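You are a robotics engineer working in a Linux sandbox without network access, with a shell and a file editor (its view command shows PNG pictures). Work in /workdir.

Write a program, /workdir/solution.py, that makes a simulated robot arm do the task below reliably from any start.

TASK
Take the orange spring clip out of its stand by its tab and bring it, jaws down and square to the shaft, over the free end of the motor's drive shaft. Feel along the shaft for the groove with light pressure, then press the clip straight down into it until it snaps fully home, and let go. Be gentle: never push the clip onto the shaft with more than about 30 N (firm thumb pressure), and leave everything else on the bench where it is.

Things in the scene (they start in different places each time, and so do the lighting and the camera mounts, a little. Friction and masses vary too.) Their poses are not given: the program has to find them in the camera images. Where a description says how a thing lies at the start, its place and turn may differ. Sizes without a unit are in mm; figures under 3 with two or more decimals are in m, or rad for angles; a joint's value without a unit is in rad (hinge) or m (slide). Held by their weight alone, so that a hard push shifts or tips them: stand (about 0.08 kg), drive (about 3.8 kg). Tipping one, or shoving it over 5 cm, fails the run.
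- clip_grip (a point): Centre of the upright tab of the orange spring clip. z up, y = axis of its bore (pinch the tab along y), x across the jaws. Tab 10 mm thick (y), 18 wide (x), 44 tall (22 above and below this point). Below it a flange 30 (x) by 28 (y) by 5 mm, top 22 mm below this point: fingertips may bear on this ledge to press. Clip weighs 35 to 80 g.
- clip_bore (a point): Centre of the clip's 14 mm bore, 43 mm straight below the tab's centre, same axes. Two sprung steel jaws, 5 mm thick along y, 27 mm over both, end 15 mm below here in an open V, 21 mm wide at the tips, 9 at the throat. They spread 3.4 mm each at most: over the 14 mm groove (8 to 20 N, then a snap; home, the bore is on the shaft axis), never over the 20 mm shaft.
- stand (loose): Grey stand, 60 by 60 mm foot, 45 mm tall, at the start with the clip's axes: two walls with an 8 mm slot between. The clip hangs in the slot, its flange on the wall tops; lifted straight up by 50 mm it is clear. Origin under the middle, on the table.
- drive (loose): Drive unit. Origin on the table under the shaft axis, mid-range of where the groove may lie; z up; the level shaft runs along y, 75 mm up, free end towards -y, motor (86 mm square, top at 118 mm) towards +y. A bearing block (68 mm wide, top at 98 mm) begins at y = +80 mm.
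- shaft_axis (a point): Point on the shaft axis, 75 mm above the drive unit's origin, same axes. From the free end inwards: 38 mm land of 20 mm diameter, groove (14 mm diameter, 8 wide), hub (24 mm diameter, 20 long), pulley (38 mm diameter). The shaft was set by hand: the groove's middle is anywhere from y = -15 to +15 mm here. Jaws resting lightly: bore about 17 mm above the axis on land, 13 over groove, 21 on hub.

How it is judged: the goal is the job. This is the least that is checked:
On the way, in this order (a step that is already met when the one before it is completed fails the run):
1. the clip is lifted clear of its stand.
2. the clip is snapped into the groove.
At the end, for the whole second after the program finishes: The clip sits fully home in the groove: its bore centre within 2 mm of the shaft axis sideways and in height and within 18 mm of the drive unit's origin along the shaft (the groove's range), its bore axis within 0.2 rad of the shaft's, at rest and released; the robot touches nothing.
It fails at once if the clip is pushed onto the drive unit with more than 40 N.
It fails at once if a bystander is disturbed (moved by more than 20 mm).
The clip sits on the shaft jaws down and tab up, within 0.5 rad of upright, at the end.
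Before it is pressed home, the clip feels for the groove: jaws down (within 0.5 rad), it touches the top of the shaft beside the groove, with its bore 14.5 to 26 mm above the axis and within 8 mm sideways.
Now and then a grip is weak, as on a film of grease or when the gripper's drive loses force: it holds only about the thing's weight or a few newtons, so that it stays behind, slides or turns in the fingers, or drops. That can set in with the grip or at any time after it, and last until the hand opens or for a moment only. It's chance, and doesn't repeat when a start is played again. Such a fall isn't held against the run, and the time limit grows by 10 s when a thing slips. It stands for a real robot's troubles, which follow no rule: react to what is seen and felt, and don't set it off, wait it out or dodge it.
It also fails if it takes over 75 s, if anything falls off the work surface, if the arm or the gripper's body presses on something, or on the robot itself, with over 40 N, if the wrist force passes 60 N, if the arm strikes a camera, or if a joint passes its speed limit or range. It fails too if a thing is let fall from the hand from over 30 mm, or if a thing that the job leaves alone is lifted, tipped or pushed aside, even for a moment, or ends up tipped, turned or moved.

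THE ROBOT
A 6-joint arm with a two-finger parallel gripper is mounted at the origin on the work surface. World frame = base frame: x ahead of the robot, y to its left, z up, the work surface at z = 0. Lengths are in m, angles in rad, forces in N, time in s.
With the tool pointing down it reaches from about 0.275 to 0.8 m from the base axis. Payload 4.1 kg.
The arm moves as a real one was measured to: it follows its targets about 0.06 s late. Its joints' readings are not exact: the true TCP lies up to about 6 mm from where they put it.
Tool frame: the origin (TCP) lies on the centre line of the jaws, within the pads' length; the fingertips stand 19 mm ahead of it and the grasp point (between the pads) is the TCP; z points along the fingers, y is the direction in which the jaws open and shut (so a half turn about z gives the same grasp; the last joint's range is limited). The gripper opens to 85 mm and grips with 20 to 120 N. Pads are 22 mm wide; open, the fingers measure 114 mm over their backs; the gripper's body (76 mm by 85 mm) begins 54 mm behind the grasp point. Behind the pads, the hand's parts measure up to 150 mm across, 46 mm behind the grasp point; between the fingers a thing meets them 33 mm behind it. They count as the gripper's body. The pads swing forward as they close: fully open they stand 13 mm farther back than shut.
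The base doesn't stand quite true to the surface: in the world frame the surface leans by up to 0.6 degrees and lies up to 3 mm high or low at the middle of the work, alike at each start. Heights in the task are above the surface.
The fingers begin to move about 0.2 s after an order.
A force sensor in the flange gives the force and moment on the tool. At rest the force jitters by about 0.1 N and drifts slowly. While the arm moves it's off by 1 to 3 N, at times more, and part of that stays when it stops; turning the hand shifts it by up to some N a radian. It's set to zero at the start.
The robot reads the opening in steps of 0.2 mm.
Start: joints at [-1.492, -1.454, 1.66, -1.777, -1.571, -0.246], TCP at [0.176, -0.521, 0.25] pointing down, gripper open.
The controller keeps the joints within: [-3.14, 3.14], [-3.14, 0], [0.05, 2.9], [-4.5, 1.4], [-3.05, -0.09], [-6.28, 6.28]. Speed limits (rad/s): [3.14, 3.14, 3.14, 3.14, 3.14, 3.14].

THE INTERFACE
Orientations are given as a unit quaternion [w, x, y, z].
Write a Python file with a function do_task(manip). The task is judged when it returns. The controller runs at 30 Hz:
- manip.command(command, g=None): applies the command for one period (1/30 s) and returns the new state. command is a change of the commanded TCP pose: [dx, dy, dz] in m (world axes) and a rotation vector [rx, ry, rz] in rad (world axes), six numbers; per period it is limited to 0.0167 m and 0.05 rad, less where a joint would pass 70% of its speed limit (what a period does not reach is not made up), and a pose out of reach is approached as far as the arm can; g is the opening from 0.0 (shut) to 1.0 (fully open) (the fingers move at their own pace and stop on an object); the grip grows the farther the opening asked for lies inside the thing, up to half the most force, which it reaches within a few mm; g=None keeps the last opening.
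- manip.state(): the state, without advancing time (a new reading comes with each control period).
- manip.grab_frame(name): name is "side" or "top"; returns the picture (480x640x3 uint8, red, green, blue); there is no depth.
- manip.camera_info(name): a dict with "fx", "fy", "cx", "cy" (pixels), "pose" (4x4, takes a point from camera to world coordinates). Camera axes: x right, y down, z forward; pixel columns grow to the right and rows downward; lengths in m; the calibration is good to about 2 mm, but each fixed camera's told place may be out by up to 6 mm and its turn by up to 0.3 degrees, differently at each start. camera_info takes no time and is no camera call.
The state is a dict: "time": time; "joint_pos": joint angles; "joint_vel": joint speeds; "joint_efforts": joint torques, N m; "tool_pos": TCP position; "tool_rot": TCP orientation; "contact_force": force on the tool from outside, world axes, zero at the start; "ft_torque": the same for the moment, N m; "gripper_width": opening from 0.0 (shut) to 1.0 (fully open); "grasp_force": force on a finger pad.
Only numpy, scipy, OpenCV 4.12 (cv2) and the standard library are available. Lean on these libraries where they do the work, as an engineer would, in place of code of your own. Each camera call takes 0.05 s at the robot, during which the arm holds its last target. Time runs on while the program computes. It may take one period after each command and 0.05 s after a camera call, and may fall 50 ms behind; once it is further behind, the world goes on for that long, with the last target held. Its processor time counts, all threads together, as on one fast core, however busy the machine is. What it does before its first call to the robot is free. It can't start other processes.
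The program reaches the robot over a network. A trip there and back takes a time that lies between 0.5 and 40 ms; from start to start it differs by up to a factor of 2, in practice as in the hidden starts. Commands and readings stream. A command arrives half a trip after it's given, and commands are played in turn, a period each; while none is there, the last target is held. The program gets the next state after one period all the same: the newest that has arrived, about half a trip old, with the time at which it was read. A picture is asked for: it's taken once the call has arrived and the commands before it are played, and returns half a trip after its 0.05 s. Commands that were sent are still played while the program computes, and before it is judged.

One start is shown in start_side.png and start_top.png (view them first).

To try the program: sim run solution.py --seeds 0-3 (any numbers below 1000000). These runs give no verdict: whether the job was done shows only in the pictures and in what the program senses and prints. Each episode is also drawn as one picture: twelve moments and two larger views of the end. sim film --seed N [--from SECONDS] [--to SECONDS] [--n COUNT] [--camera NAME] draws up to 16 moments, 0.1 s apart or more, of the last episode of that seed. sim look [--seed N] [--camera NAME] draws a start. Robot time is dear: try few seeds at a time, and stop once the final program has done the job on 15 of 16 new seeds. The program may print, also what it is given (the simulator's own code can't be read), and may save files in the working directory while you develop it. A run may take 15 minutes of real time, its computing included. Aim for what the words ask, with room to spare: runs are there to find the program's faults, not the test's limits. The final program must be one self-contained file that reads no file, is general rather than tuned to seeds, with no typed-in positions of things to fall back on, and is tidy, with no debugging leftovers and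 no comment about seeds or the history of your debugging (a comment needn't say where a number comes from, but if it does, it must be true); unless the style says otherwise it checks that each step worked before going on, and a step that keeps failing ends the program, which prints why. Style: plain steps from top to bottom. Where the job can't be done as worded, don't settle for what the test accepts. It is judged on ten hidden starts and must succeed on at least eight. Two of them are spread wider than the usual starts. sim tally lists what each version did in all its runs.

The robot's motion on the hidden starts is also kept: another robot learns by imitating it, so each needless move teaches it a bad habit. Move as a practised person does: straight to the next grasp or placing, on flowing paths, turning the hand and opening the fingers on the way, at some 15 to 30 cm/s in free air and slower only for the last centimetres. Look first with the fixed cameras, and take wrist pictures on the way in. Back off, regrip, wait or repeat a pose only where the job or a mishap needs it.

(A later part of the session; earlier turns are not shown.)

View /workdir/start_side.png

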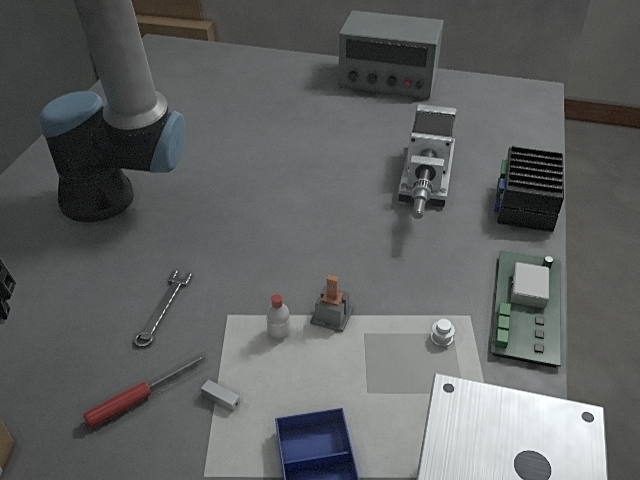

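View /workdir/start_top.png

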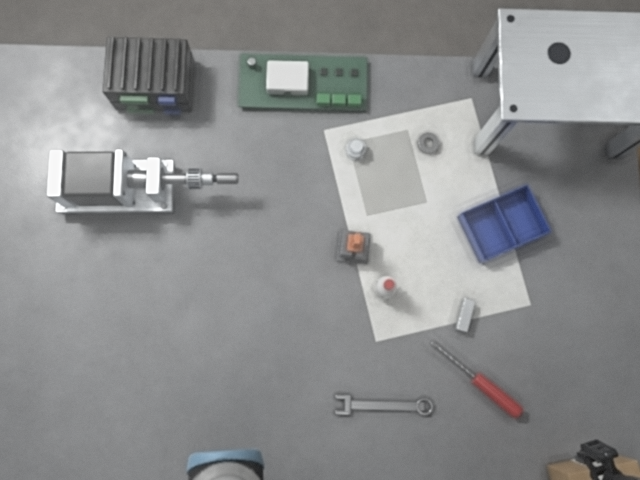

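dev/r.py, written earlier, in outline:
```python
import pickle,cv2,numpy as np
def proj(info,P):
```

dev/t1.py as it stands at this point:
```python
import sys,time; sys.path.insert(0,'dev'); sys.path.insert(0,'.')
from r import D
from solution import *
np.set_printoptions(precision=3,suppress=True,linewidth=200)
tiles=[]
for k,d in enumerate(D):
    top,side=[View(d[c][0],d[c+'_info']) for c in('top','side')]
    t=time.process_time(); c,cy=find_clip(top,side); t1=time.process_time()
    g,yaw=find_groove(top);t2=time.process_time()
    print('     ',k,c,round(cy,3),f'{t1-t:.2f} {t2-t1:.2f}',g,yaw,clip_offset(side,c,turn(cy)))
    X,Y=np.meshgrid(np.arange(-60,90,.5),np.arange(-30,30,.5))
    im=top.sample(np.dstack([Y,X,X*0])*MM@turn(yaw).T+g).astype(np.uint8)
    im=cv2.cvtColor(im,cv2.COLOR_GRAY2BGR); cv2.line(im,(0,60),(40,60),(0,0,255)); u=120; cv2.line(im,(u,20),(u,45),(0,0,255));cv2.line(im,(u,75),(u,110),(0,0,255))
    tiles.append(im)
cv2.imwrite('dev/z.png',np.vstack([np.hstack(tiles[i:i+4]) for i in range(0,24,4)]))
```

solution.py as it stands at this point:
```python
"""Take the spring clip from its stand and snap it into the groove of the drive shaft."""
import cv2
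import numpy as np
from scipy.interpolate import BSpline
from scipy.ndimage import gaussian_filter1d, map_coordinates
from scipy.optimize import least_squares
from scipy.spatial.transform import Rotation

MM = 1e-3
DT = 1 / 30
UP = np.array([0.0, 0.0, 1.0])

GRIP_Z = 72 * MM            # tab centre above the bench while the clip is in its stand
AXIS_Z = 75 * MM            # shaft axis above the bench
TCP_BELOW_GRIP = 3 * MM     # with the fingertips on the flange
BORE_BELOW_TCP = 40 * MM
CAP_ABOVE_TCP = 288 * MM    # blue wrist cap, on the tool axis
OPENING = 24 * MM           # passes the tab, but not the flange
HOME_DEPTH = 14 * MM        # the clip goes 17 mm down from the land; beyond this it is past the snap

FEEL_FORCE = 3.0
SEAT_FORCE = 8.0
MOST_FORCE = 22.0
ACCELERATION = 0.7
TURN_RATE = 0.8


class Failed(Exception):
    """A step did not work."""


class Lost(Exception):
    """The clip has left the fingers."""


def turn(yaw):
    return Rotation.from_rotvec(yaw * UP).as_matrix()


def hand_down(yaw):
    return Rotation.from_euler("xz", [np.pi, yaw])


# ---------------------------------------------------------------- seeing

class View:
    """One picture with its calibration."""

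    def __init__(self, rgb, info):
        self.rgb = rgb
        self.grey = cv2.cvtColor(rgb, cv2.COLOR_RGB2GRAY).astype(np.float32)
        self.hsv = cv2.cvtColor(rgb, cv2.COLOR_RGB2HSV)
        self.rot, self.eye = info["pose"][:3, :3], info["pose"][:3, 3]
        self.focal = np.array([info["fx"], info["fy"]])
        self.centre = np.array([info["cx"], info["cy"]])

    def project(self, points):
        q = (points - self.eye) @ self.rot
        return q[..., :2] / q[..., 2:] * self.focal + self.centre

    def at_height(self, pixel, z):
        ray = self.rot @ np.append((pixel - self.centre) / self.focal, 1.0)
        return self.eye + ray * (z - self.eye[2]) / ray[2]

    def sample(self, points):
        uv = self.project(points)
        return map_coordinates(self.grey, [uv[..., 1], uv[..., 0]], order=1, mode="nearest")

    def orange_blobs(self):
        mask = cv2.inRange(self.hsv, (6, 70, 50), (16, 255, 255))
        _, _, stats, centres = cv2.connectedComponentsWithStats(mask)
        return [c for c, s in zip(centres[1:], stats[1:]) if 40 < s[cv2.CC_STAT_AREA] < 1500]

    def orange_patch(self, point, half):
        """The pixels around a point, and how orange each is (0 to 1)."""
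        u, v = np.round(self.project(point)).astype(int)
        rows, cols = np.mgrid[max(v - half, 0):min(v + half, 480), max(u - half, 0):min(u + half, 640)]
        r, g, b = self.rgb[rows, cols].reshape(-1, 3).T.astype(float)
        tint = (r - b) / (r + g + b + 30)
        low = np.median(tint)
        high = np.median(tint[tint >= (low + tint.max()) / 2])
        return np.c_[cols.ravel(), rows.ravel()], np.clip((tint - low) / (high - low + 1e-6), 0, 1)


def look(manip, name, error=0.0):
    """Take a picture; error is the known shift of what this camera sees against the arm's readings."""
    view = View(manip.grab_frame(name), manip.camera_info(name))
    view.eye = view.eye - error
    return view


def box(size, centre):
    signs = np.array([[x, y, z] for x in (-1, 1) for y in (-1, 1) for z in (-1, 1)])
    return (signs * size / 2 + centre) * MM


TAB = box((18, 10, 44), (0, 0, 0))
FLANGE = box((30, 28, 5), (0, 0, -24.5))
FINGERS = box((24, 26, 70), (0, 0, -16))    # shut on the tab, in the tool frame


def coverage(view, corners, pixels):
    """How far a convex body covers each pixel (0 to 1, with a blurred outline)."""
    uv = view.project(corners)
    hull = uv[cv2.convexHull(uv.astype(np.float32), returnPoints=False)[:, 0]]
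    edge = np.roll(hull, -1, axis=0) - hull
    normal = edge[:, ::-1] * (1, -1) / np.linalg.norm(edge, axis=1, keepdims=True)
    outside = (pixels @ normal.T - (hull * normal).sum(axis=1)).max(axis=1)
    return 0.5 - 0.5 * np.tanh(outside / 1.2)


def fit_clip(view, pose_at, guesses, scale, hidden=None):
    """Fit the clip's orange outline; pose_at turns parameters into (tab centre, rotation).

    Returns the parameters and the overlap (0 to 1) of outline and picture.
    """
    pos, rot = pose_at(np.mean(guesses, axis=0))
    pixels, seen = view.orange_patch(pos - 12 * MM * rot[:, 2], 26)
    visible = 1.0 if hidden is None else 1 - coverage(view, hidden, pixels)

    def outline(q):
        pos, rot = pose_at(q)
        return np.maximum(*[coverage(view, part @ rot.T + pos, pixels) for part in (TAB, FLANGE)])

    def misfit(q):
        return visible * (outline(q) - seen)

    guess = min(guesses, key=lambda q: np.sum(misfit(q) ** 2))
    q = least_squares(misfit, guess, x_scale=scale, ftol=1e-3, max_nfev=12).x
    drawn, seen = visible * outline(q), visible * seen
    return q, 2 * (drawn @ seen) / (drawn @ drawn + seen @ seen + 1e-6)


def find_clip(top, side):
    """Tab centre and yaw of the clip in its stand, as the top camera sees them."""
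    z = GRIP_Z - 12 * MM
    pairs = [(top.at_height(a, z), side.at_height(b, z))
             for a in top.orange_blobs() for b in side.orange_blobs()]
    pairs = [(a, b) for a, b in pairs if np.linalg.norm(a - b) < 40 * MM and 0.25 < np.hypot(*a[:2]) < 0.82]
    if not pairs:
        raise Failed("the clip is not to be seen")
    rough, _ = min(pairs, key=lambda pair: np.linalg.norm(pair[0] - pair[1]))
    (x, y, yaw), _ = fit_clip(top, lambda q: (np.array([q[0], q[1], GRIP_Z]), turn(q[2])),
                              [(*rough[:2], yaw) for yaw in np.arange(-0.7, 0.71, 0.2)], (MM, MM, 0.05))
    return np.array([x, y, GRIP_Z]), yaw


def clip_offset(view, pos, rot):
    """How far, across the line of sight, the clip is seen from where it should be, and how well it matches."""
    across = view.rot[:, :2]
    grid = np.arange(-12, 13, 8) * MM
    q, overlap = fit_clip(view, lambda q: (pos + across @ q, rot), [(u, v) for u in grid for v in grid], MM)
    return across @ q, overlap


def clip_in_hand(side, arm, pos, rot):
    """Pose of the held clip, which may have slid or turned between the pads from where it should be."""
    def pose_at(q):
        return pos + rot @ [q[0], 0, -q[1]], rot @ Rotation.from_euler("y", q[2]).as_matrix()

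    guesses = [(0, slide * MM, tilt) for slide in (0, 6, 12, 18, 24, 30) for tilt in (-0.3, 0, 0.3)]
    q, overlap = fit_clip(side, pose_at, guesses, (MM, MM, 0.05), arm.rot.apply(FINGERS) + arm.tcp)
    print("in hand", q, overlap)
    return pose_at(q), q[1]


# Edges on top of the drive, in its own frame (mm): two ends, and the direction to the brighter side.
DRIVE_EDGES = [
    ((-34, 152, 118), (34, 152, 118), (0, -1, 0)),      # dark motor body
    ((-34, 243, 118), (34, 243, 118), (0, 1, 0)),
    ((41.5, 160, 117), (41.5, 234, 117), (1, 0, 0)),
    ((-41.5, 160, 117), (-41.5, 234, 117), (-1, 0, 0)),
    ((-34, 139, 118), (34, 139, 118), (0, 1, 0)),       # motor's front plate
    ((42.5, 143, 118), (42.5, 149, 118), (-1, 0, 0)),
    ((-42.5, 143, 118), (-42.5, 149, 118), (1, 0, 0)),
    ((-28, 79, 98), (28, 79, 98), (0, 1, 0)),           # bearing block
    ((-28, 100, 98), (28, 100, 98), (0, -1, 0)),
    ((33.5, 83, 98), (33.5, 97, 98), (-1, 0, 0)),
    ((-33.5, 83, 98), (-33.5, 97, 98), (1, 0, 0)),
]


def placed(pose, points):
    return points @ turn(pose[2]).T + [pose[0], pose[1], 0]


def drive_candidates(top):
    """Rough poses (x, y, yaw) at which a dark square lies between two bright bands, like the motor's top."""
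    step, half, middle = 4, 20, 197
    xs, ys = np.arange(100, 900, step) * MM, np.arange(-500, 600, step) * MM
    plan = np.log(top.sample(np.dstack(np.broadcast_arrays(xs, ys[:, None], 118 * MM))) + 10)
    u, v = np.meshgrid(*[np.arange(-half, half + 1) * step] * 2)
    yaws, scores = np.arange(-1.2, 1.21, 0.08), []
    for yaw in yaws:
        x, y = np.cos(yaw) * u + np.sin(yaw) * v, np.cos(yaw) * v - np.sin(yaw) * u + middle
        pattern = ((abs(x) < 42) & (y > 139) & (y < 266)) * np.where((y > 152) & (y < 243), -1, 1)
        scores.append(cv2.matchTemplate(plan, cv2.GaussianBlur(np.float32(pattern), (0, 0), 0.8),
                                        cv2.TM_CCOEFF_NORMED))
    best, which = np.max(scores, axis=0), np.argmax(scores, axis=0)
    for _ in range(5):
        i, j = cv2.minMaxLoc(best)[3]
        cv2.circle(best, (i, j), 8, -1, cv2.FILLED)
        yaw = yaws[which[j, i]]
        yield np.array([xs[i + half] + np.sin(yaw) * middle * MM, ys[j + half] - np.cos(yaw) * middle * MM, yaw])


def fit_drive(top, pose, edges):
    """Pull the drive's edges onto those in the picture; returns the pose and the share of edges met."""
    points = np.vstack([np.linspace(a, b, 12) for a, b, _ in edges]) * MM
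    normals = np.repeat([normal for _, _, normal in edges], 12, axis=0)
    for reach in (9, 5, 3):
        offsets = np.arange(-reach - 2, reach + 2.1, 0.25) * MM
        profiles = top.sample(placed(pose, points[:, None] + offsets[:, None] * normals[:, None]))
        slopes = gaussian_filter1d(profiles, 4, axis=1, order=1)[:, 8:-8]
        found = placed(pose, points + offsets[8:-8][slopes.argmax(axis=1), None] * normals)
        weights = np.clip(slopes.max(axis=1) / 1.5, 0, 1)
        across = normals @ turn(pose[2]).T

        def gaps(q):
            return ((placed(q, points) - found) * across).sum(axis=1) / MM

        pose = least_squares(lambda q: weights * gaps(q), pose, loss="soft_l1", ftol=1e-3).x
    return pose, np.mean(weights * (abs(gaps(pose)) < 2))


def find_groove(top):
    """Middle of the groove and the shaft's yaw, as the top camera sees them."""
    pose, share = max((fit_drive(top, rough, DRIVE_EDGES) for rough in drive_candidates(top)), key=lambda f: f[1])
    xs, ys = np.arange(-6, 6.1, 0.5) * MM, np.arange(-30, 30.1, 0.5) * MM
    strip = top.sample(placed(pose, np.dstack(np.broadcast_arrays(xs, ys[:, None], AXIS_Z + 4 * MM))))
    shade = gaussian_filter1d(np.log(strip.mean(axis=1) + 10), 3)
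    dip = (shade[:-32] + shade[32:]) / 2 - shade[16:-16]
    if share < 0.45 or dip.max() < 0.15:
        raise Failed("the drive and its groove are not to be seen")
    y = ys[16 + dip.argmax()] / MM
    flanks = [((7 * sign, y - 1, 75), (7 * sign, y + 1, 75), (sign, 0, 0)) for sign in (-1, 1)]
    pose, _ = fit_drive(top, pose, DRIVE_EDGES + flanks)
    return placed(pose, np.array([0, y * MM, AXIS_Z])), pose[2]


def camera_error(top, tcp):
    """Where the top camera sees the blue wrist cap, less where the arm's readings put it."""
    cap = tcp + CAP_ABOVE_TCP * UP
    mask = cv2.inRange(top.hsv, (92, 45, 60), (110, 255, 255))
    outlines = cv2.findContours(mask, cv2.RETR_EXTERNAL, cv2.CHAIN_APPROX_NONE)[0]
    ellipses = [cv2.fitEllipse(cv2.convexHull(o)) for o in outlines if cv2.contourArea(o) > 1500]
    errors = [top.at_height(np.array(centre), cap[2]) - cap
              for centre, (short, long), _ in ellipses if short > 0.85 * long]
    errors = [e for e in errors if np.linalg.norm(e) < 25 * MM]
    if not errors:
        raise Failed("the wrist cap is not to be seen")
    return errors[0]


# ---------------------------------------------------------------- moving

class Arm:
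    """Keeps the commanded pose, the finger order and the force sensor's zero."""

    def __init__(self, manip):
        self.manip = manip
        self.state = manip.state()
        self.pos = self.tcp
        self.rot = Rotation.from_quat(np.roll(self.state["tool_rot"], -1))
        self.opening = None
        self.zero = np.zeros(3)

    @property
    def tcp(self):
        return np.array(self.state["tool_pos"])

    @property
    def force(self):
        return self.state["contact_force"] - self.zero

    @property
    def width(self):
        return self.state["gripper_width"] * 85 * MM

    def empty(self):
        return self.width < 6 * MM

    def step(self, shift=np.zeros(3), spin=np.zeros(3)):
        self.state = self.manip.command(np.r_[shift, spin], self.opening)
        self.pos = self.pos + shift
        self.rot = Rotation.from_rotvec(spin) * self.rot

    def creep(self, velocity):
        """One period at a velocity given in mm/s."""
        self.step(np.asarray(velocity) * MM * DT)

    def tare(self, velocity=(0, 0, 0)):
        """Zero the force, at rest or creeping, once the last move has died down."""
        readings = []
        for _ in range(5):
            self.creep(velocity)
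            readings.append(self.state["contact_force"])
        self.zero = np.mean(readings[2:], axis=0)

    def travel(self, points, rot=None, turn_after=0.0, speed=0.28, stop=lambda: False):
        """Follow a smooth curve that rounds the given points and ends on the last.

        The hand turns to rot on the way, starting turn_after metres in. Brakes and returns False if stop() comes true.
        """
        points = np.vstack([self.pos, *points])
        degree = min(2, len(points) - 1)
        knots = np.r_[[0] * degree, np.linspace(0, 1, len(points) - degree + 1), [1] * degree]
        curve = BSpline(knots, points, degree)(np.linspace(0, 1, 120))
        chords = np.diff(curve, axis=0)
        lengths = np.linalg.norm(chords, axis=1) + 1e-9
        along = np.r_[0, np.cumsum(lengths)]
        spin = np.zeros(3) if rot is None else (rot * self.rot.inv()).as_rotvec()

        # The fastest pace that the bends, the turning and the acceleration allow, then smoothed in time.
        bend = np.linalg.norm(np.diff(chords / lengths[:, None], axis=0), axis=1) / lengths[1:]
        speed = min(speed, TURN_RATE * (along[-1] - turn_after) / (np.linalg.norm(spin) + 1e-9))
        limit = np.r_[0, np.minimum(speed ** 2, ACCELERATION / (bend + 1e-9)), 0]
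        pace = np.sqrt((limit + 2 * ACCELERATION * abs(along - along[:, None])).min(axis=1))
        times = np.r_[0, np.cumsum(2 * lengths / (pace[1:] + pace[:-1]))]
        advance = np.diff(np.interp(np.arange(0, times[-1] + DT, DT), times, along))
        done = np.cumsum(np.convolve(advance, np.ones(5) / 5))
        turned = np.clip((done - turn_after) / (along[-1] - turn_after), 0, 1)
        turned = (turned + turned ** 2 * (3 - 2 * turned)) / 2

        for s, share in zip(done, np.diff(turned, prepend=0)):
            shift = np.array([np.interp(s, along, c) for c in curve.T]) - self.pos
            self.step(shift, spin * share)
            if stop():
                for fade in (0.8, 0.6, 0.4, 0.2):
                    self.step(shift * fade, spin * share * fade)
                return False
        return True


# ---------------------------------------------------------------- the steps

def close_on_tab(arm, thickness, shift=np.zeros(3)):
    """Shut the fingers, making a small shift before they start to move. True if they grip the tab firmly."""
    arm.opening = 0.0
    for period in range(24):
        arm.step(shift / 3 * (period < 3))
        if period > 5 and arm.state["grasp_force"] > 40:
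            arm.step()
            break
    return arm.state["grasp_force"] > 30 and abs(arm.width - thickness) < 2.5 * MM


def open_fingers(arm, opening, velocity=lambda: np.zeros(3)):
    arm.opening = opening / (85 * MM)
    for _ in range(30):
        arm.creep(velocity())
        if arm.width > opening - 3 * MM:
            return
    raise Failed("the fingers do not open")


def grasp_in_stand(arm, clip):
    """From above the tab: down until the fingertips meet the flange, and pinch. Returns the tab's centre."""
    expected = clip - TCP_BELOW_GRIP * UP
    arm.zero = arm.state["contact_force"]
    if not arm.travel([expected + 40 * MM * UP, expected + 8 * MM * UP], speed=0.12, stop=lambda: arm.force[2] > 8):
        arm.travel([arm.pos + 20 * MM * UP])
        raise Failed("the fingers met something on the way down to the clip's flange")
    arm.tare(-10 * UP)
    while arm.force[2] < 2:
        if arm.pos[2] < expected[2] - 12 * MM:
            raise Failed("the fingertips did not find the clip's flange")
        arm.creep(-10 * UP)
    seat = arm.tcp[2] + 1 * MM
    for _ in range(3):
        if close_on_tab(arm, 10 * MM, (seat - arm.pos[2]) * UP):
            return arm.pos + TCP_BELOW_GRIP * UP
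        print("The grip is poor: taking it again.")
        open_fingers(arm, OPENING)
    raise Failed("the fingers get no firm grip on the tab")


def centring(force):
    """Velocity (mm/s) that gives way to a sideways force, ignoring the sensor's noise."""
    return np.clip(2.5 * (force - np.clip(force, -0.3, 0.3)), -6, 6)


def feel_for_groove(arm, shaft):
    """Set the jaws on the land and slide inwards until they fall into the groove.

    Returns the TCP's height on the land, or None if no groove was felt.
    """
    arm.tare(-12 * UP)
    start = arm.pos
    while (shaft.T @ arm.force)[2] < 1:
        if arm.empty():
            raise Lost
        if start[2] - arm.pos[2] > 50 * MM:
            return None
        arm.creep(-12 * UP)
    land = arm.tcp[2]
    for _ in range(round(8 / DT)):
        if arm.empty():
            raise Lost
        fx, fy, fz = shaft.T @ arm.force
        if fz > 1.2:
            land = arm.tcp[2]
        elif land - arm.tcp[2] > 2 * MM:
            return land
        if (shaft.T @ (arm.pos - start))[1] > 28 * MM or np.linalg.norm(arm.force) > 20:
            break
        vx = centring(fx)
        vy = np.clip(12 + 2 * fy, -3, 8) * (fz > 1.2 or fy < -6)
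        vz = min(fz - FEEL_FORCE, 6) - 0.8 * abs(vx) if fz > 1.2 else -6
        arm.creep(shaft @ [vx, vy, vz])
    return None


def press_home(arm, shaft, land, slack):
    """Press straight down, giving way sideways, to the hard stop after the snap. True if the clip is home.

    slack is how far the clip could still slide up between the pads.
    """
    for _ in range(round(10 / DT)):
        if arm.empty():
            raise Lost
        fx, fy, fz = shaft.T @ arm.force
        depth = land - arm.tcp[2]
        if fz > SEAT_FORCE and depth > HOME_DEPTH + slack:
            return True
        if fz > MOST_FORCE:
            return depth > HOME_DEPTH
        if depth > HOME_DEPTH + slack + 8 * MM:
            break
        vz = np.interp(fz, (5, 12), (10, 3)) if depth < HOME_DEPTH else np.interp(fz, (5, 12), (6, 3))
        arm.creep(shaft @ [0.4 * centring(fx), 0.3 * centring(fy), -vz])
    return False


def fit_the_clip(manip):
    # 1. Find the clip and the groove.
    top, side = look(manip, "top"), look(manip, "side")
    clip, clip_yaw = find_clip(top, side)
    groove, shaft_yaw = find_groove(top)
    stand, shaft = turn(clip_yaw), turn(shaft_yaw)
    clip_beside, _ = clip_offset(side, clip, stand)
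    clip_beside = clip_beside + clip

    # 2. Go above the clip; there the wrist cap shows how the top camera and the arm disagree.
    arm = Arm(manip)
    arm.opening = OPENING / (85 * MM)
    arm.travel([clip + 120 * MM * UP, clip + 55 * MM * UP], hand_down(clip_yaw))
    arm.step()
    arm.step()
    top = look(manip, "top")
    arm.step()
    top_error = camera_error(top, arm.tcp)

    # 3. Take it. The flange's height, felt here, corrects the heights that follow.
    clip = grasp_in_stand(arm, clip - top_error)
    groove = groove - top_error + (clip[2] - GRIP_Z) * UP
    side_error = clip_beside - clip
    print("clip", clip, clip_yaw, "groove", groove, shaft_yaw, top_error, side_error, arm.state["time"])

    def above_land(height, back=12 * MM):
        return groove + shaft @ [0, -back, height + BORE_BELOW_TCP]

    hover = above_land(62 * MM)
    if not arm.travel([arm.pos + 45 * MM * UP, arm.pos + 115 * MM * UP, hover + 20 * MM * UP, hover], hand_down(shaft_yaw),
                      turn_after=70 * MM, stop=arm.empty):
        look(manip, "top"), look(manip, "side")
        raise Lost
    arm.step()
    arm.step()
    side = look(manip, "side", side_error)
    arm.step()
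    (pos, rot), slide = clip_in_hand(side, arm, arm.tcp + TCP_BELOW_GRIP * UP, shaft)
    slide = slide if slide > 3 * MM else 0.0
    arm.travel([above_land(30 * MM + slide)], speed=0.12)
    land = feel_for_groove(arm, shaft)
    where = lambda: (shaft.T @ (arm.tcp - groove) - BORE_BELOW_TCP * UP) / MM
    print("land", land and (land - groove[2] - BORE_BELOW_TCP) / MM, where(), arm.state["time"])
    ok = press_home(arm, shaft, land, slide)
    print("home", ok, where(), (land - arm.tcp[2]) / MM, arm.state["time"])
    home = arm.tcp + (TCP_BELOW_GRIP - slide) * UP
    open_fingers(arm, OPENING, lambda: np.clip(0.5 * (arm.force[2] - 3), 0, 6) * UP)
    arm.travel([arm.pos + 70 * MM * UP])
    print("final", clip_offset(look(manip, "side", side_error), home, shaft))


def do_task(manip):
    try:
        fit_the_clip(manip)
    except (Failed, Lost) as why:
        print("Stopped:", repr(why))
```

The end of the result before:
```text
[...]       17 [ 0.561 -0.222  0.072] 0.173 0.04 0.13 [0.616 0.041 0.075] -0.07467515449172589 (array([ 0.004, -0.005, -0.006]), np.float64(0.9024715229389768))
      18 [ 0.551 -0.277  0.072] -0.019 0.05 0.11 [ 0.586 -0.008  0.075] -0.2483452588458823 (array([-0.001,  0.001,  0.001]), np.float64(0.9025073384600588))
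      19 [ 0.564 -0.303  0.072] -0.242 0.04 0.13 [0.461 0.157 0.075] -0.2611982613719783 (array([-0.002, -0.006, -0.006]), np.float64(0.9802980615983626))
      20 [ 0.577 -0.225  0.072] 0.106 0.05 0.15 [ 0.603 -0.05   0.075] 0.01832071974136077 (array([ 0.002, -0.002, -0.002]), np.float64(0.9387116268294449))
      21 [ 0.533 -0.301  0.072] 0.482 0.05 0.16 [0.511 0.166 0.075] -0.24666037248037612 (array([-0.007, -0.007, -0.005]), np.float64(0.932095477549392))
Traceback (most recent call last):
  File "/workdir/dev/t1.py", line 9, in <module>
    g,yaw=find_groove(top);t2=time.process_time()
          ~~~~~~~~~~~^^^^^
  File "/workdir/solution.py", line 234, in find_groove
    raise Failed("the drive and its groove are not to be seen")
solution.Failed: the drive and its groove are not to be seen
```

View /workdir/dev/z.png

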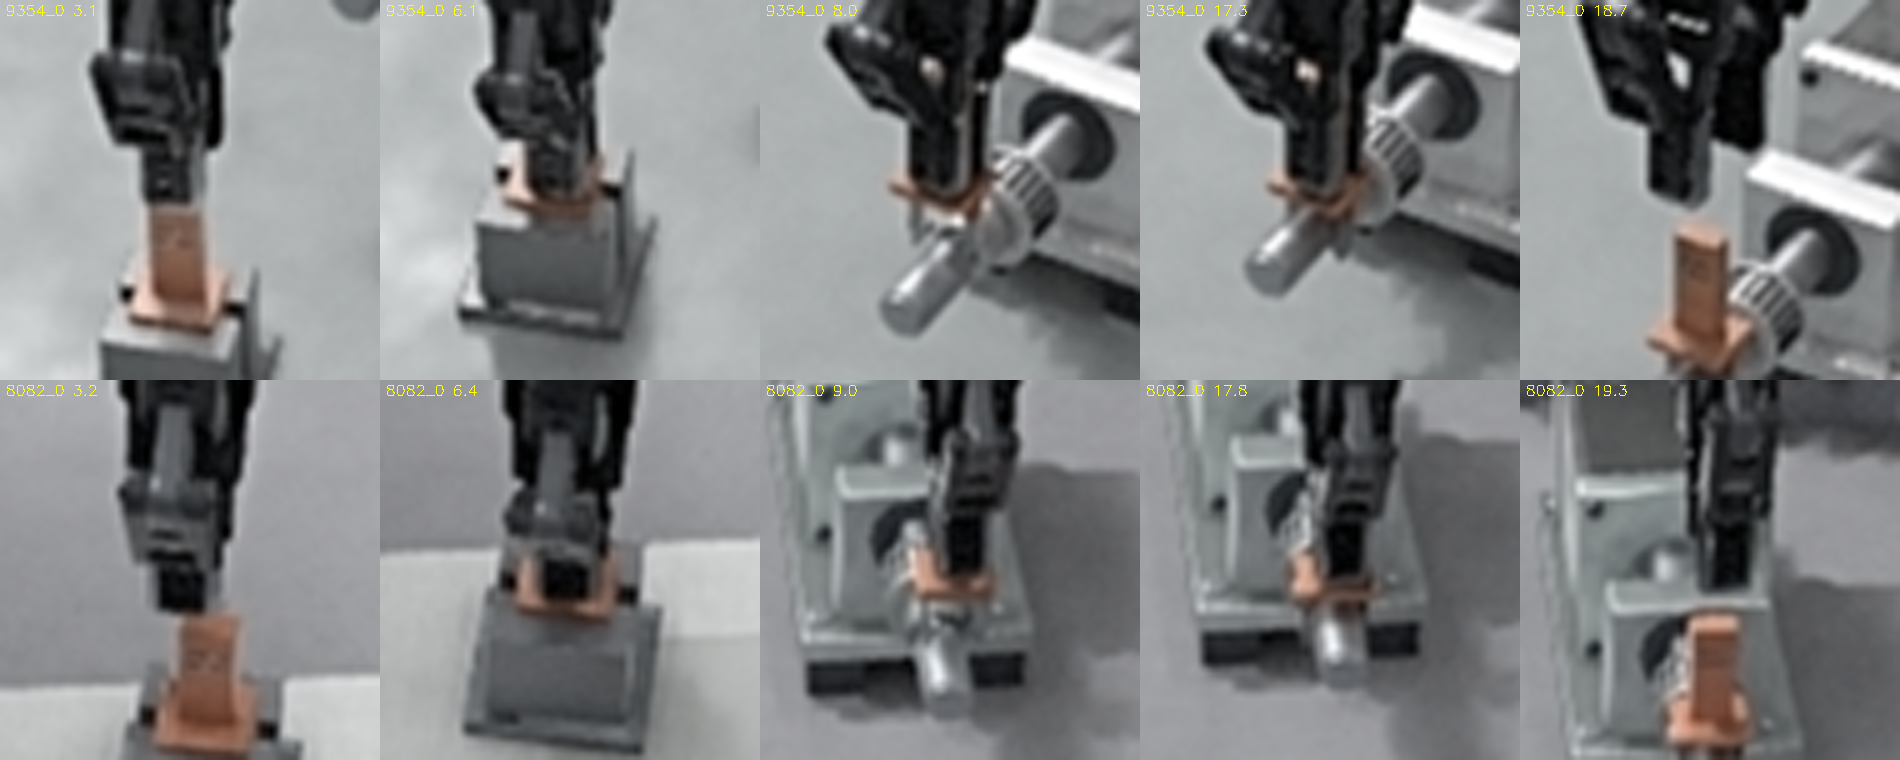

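```bash
cd /workdir; export OPENBLAS_NUM_THREADS=1; python3 - <<'E'
import sys; sys.path.insert(0,'dev')
from r import D
from solution import *
np.set_printoptions(precision=3,suppress=True,linewidth=200)
for k in (22,2,12,14,19):
    d=D[k]; top=View(d['top'][0],d['top_info'])
    for r in list(drive_candidates(top))[:3]:
        p,s=fit_drive(top,r,DRIVE_EDGES); p2,s2=fit_drive(top,p,DRIVE_EDGES); print(k,r,p,round(s,2),p2,round(s2,2))
E
```

```text
22 [0.524 0.059 0.   ] [ 0.508  0.058 -0.069] 0.37 [ 0.508  0.058 -0.064] 0.38
22 [ 0.588  0.061 -1.2  ] [ 0.574  0.084 -1.338] 0.19 [ 0.573  0.089 -1.356] 0.16
22 [ 0.679 -0.479  0.48 ] [ 0.683 -0.476  0.553] 0.19 [ 0.686 -0.474  0.575] 0.17
2 [ 0.521  0.129 -0.24 ] [ 0.524  0.128 -0.212] 0.75 [ 0.525  0.128 -0.212] 0.75
2 [ 0.469 -0.035 -0.24 ] [ 0.471 -0.035 -0.218] 0.18 [ 0.469 -0.034 -0.232] 0.19
2 [ 0.458 -0.316 -1.04 ] [ 0.459 -0.324 -0.998] 0.1 [ 0.466 -0.335 -0.917] 0.1
12 [ 0.4   -0.479 -1.2  ] [ 0.399 -0.471 -1.251] 0.35 [ 0.399 -0.471 -1.252] 0.34
12 [ 0.473  0.021 -0.24 ] [ 0.489  0.018 -0.172] 0.74 [ 0.489  0.018 -0.172] 0.75
12 [ 0.38  -0.423 -1.2  ] [ 0.386 -0.432 -1.129] 0.29 [ 0.386 -0.432 -1.125] 0.27
14 [ 0.491 -0.034  0.16 ] [ 0.51  -0.032  0.238] 0.87 [ 0.51  -0.032  0.238] 0.84
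14 [ 0.428 -0.041  0.   ] [ 0.454 -0.042  0.117] 0.3 [ 0.475 -0.04   0.21 ] 0.34
14 [ 0.583 -0.323  0.24 ] [ 0.59  -0.321  0.256] 0.25 [ 0.589 -0.322  0.25 ] 0.27
19 [ 0.461  0.149 -0.24 ] [ 0.46   0.151 -0.26 ] 0.85 [ 0.46   0.151 -0.26 ] 0.83
19 [ 0.64  -0.573  0.   ] [ 0.62  -0.571 -0.09 ] 0.19 [ 0.626 -0.572 -0.022] 0.3
19 [ 0.429  0.157 -0.24 ] [ 0.421  0.162 -0.309] 0.31 [ 0.427  0.16  -0.307] 0.36
```

```bash
cd /workdir; export OPENBLAS_NUM_THREADS=1; python3 - <<'E'
h=open('dev/head.py').read()
a=h.index('def placed'); b=h.index('def camera_error')
h=h[:a]+'''def placed(pose, points):
    """Points of the drive's frame in the world, for a pose (x, y, yaw)."""
    return points @ turn(pose[2]).T + [pose[0], pose[1], 0]


def along_edges(edges, count):
    points = np.vstack([np.linspace(a, b, count) for a, b, _ in edges]) * MM
    return points, np.repeat([normal for _, _, normal in edges], count, axis=0)


def motor_candidates(top):
    """Places and yaws at which a dark square lies between two bright bands, like the motor's top."""
    step, half = 4, 20
    xs, ys = np.arange(100, 900, step) * MM, np.arange(-500, 600, step) * MM
    plan = np.log(top.sample(np.dstack(np.broadcast_arrays(xs, ys[:, None], 118 * MM))) + 10)
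    u, v = np.meshgrid(*[np.arange(-half, half + 1) * step] * 2)
    yaws, scores = np.arange(-1.0, 1.01, 0.1), []
    for yaw in yaws:
        x, y = np.cos(yaw) * u + np.sin(yaw) * v, np.cos(yaw) * v - np.sin(yaw) * u + MOTOR[1] / MM
        pattern = ((abs(x) < 42) & (y > 139) & (y < 266)) * np.where((y > 152) & (y < 243), -1, 1)
        scores.append(cv2.matchTemplate(plan, cv2.GaussianBlur(np.float32(pattern), (0, 0), 0.8),
                                        cv2.TM_CCOEFF_NORMED))
    best, which = np.max(scores, axis=0), np.argmax(scores, axis=0)
    for _ in range(5):
        i, j = cv2.minMaxLoc(best)[3]
        cv2.circle(best, (i, j), 8, -1, cv2.FILLED)
        yield np.array([xs[i + half], ys[j + half], 0]), yaws[which[j, i]]


def search_drive(top, motor, rough_yaw):
    """Of a grid of poses around a candidate, the one that meets most edges: (score up to 1, pose)."""
    points, normals = along_edges(DRIVE_EDGES, 4)
    shifts = np.array([[x, y, 0] for x in range(-8, 9, 2) for y in range(-6, 7, 2)]) * MM
    results = []
    for yaw in rough_yaw + np.arange(-0.15, 0.16, 0.025):
        origins = motor + (shifts - MOTOR) @ turn(yaw).T
        bright, dark = (top.sample(origins[:, None] + (points + side * MM * normals) @ turn(yaw).T)
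                        for side in (2, -2))
        scores = np.tanh(4 * np.log((bright + 10) / (dark + 10))).mean(axis=1)
        results.append((scores.max(), (*origins[scores.argmax(), :2], yaw)))
    return max(results)


def refine_drive(top, pose, edges):
    """Pull the given edges onto the nearest ones in the picture."""
    points, normals = along_edges(edges, 12)
    offsets = np.arange(-5.5, 5.6, 0.25) * MM
    for _ in range(3):
        profiles = top.sample(placed(pose, points[:, None] + offsets[:, None] * normals[:, None]))
        slopes = gaussian_filter1d(profiles, 4, axis=1, order=1)[:, 8:-8]
        found = placed(pose, points + offsets[8:-8][slopes.argmax(axis=1), None] * normals)
        across = normals @ turn(pose[2]).T * np.clip(slopes.max(axis=1, keepdims=True) / 1.5, 0, 1)
        pose = least_squares(lambda q: ((placed(q, points) - found) * across).sum(axis=1) / MM,
                             pose, loss="soft_l1", ftol=1e-3).x
    return pose


def find_groove(top):
    """Middle of the groove and the shaft's yaw, as the top camera sees them."""
    score, pose = max(search_drive(top, motor, yaw) for motor, yaw in motor_candidates(top))
    pose = refine_drive(top, pose, DRIVE_EDGES)
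    xs, ys = np.arange(-6, 6.1, 0.5) * MM, np.arange(-30, 30.1, 0.5) * MM
    strip = top.sample(placed(pose, np.dstack(np.broadcast_arrays(xs, ys[:, None], AXIS_Z + 4 * MM))))
    shade = gaussian_filter1d(np.log(strip.mean(axis=1) + 10), 3)
    dip = (shade[:-32] + shade[32:]) / 2 - shade[16:-16]    # the groove is darker than the shaft 8 mm either side
    if score < 0.35 or dip.max() < 0.15:
        raise Failed("the drive and its groove are not to be seen")
    y = ys[16 + dip.argmax()] / MM
    flanks = [((7 * sign, y - 1, 75), (7 * sign, y + 1, 75), (sign, 0, 0)) for sign in (-1, 1)]
    pose = refine_drive(top, pose, DRIVE_EDGES + flanks)
    return placed(pose, np.array([0, y * MM, AXIS_Z])), pose[2]


'''+h[b:]
h=h.replace('''(1, 0, 0)),
]
''','''(1, 0, 0)),
]
MOTOR = np.array([0, 197, 0]) * MM    # middle of the motor body
''')
h=h.replace("q = least_squares(misfit, guess, x_scale=scale, ftol=1e-3, max_nfev=12).x","q = guess + scale * least_squares(lambda d: misfit(guess + scale * d), np.zeros(len(guess)),\n                                      ftol=1e-4, max_nfev=15).x")
h=h.replace("    guess = min(guesses, key=lambda q: np.sum(misfit(q) ** 2))","    guess, scale = np.array(min(guesses, key=lambda q: np.sum(misfit(q) ** 2))), np.array(scale)")
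open('dev/head.py','w').write(h)
E
cat dev/head.py dev/tail.py > solution.py; sed -i 's/,g,yaw,clip_offset(side,c,turn(cy)))/,g,round(yaw,3),np.array([search_drive(top,*m)[0] for m in motor_candidates(top)]))/' dev/t1.py; python3 dev/t1.py
```

View /workdir/dev/z.png

```text
      0 [ 0.493 -0.141  0.072] 0.024 0.11 0.31 [0.533 0.037 0.075] -0.292 [0.848 0.3   0.235 0.139 0.299]
      1 [ 0.623 -0.22   0.072] 0.038 0.08 0.15 [0.579 0.195 0.075] 0.277 [0.823 0.143 0.249 0.285 0.058]
      2 [ 0.657 -0.212  0.072] -0.135 0.04 0.10 [0.519 0.124 0.075] -0.236 [0.898 0.179 0.108 0.184 0.164]
      3 [ 0.425 -0.193  0.072] 0.252 0.05 0.10 [0.443 0.113 0.075] 0.051 [0.826 0.394 0.169 0.157 0.185]
      4 [ 0.507 -0.224  0.072] 0.343 0.04 0.09 [0.637 0.111 0.075] -0.253 [0.824 0.278 0.378 0.047 0.027]
      5 [ 0.542 -0.296  0.072] -0.446 0.06 0.10 [0.63  0.082 0.075] -0.126 [0.861 0.11  0.309 0.063 0.283]
      6 [ 0.561 -0.212  0.072] 0.193 0.06 0.10 [0.432 0.064 0.075] -0.073 [0.819 0.299 0.052 0.036 0.044]
      7 [ 0.518 -0.178  0.072] 0.277 0.05 0.11 [0.508 0.186 0.075] -0.158 [0.849 0.329 0.114 0.089 0.258]
      8 [ 0.524 -0.166  0.072] -0.359 0.06 0.09 [0.647 0.138 0.075] 0.175 [0.774 0.319 0.293 0.12  0.335]
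      9 [ 0.555 -0.128  0.072] -0.466 0.05 0.10 [ 0.53  -0.005  0.075] 0.167 [0.838 0.283 0.167 0.043 0.137]
      10 [ 0.373 -0.288  0.072] -0.098 0.05 0.14 [0.632 0.101 0.075] -0.216 [0.861 0.118 0.074 0.273 0.278]
      11 [ 0.415 -0.188  0.072] 0.484 0.06 0.15 [0.502 0.158 0.075] -0.282 [0.782 0.178 0.318 0.1   0.385]
      12 [ 0.566 -0.253  0.072] 0.434 0.06 0.16 [0.485 0.023 0.075] -0.195 [0.814 0.268 0.321 0.397 0.32 ]
      13 [ 0.555 -0.276  0.072] 0.476 0.05 0.16 [0.704 0.141 0.075] -0.134 [0.877 0.081 0.063 0.227 0.133]
      14 [ 0.56  -0.138  0.072] 0.036 0.06 0.11 [ 0.509 -0.039  0.075] 0.22 [0.851 0.232 0.172 0.083 0.164]
      15 [ 0.39  -0.334  0.072] 0.011 0.06 0.11 [0.562 0.063 0.075] -0.268 [0.864 0.361 0.16  0.224 0.335]
      16 [ 0.612 -0.314  0.072] -0.47 0.05 0.12 [ 0.469 -0.038  0.075] -0.092 [0.76  0.153 0.184 0.315 0.307]
      17 [ 0.561 -0.222  0.072] 0.19 0.08 0.13 [0.616 0.041 0.075] -0.075 [0.829 0.235 0.269 0.076 0.106]
      18 [ 0.551 -0.277  0.072] -0.019 0.06 0.13 [ 0.586 -0.008  0.075] -0.248 [0.826 0.075 0.287 0.287 0.042]
      19 [ 0.564 -0.303  0.072] -0.241 0.05 0.10 [0.461 0.157 0.075] -0.261 [0.781 0.187 0.354 0.122 0.354]
      20 [ 0.577 -0.225  0.072] 0.106 0.06 0.13 [ 0.603 -0.05   0.075] 0.018 [0.868 0.278 0.334 0.176 0.153]
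      21 [ 0.533 -0.301  0.072] 0.482 0.05 0.12 [0.511 0.166 0.075] -0.247 [0.211 0.24  0.817 0.179 0.175]
      22 [ 0.621 -0.333  0.072] -0.42 0.07 0.13 [0.55  0.058 0.075] 0.094 [0.895 0.162 0.141 0.356 0.075]
      23 [ 0.637 -0.193  0.072] 0.209 0.07 0.14 [ 0.613 -0.035  0.075] -0.232 [0.901 0.355 0.103 0.158 0.271]
```

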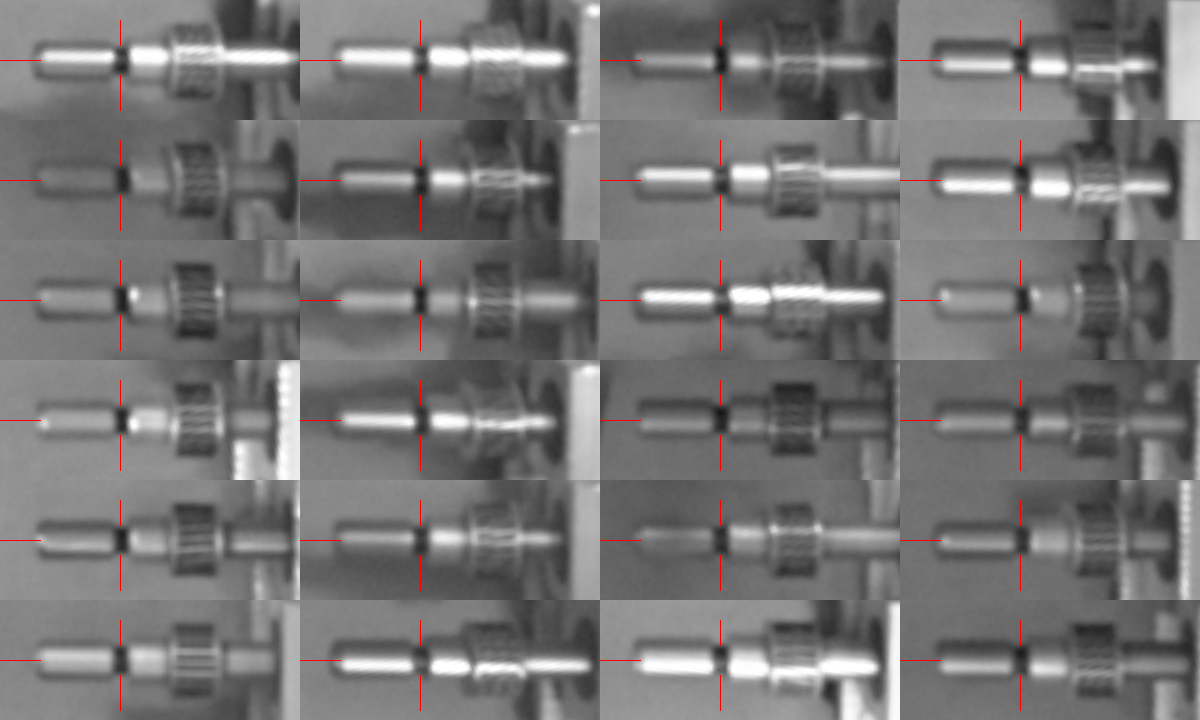

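```bash
cd /workdir; export OPENBLAS_NUM_THREADS=1; cat > dev/t3.py <<'E'
import sys; sys.path.insert(0,'dev'); sys.path.insert(0,'.')
from r import D
from solution import *
np.set_printoptions(precision=3,suppress=True,linewidth=200)
tiles=[]
for k,d in enumerate(D):
    top,side=[View(d[c][0],d[c+'_info']) for c in('top','side')]
    c,cy=find_clip(top,side)
    ys=[fit_clip(top, lambda q: (np.array([q[0], q[1], GRIP_Z]), turn(q[2])),[(c[0],c[1],cy+e)],(MM,MM,.05)) for e in(-.3,.3)]
    off,_=clip_offset(side,c,turn(cy))
    sy=[fit_clip(side, lambda q: (c+off+side.rot[:,:2]@q[:2], turn(q[2])),[(0,0,cy+e)],(MM,MM,.05)) for e in(-.3,.3)]
    X,Y=np.meshgrid(*[np.arange(-40,40.1,.5)]*2)
    P=np.dstack([X,Y,X*0-27])*MM@turn(cy).T+c
    im=top.sample(P); g=cv2.GaussianBlur(np.log(im+10),(0,0),1.5); z=cv2.Sobel(g,-1,1,0)+1j*cv2.Sobel(g,-1,0,1)
    e=np.angle((z**4/(abs(z)**2.5+1e-9)*(np.hypot(X,Y)<38)).sum())/4
    print(k,round(cy,3),np.array([y[0][2] for y in ys]),np.array([y[1] for y in ys]),'side',np.array([y[0][2] for y in sy]),'edges %.3f'%(cy+e))
    tiles.append(cv2.resize(im.astype(np.uint8),(240,240)))
cv2.imwrite('dev/z.png',np.vstack([np.hstack(tiles[i:i+6]) for i in range(0,24,6)]))
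E
python3 dev/t3.py
```

View /workdir/dev/z.png

```text
0 0.024 [-0.022  0.068] [0.959 0.959] side [0.086 0.282] edges 0.047
1 0.038 [0.016 0.049] [0.98 0.98] side [0.097 0.136] edges 0.018
2 -0.135 [-0.212 -0.13 ] [0.977 0.977] side [-0.269  0.126] edges -0.246
3 0.252 [0.214 0.256] [0.971 0.971] side [0.365 0.378] edges 0.278
4 0.343 [0.32  0.399] [0.976 0.976] side [0.344 0.391] edges 0.379
5 -0.446 [-0.458 -0.431] [0.982 0.983] side [-0.993 -0.568] edges -0.439
6 0.193 [0.181 0.223] [0.984 0.984] side [0.226 0.226] edges 0.179
7 0.277 [0.24  0.293] [0.979 0.979] side [0.272 0.273] edges 0.276
8 -0.359 [-0.428 -0.336] [0.964 0.965] side [-0.447 -0.405] edges -0.369
9 -0.466 [-0.49 -0.4 ] [0.974 0.974] side [-0.587 -0.523] edges -0.454
10 -0.098 [-0.112 -0.081] [0.972 0.972] side [-0.1   -0.094] edges -0.089
11 0.484 [0.441 0.489] [0.965 0.965] side [0.377 0.493] edges 0.416
12 0.434 [0.332 0.458] [0.979 0.979] side [0.378 0.413] edges 0.378
13 0.476 [0.431 0.503] [0.982 0.982] side [0.293 0.431] edges 0.400
14 0.036 [-0.015  0.078] [0.978 0.978] side [0.097 0.196] edges -0.060
15 0.011 [-0.061  0.012] [0.982 0.982] side [-0.082 -0.041] edges -0.016
16 -0.47 [-0.551 -0.406] [0.979 0.98 ] side [-0.525 -0.468] edges -0.445
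17 0.19 [0.171 0.229] [0.982 0.982] side [0.223 0.224] edges 0.201
18 -0.019 [-0.034  0.026] [0.983 0.983] side [0.    0.256] edges -0.005
19 -0.241 [-0.265 -0.182] [0.977 0.977] side [-0.175 -0.147] edges -0.204
20 0.106 [0.073 0.141] [0.971 0.971] side [0.193 0.196] edges 0.165
21 0.482 [0.435 0.507] [0.978 0.978] side [0.355 0.409] edges 0.458
22 -0.42 [-0.463 -0.385] [0.978 0.979] side [-0.553 -0.509] edges -0.436
23 0.209 [0.2   0.254] [0.977 0.977] side [0.195 0.214] edges 0.157
```

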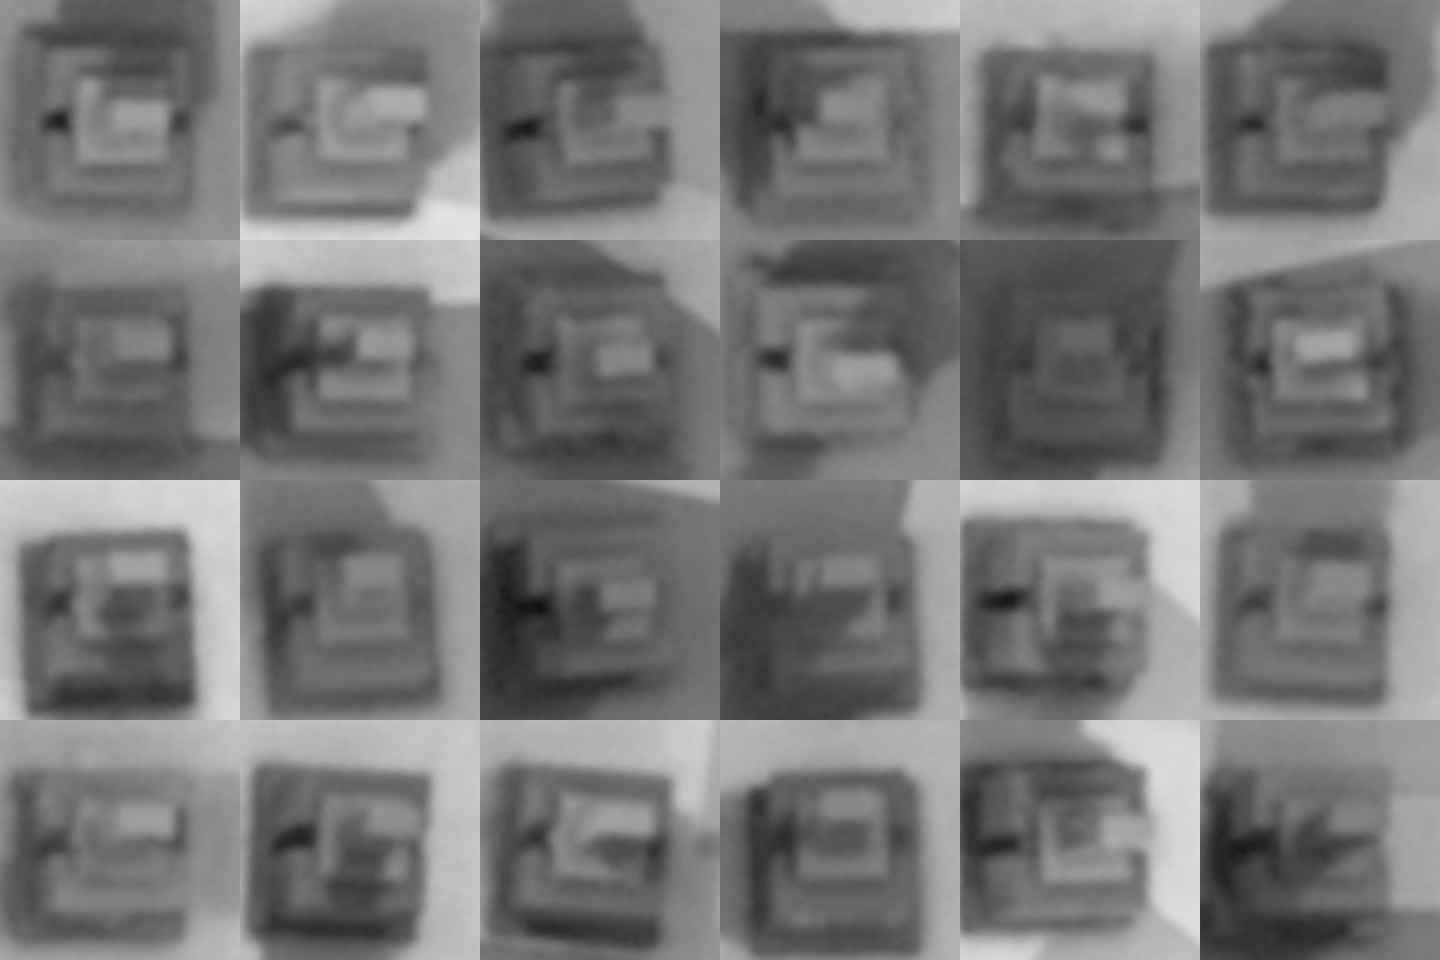

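```bash
cd /workdir; export OPENBLAS_NUM_THREADS=1; for b in 1.6 2.0; do sed -i "s|np.tanh(outside / [0-9.]*)|np.tanh(outside / $b)|; s/max_nfev=15/max_nfev=25/" dev/head.py; cat dev/head.py dev/tail.py > solution.py; python3 dev/t3.py | tr -d '[]' | awk '{e=$2-$NF; s+=e*e; if(e*e>m)m=e*e; d+=($3-$4)^2; o+=$5} END{print sqrt(s/NR),sqrt(m),sqrt(d/NR),o/NR}'; done
```

```text
0.0415131 0.108 0.0334832 0.9825
0.0415131 0.107 0.0281543 0.985
```

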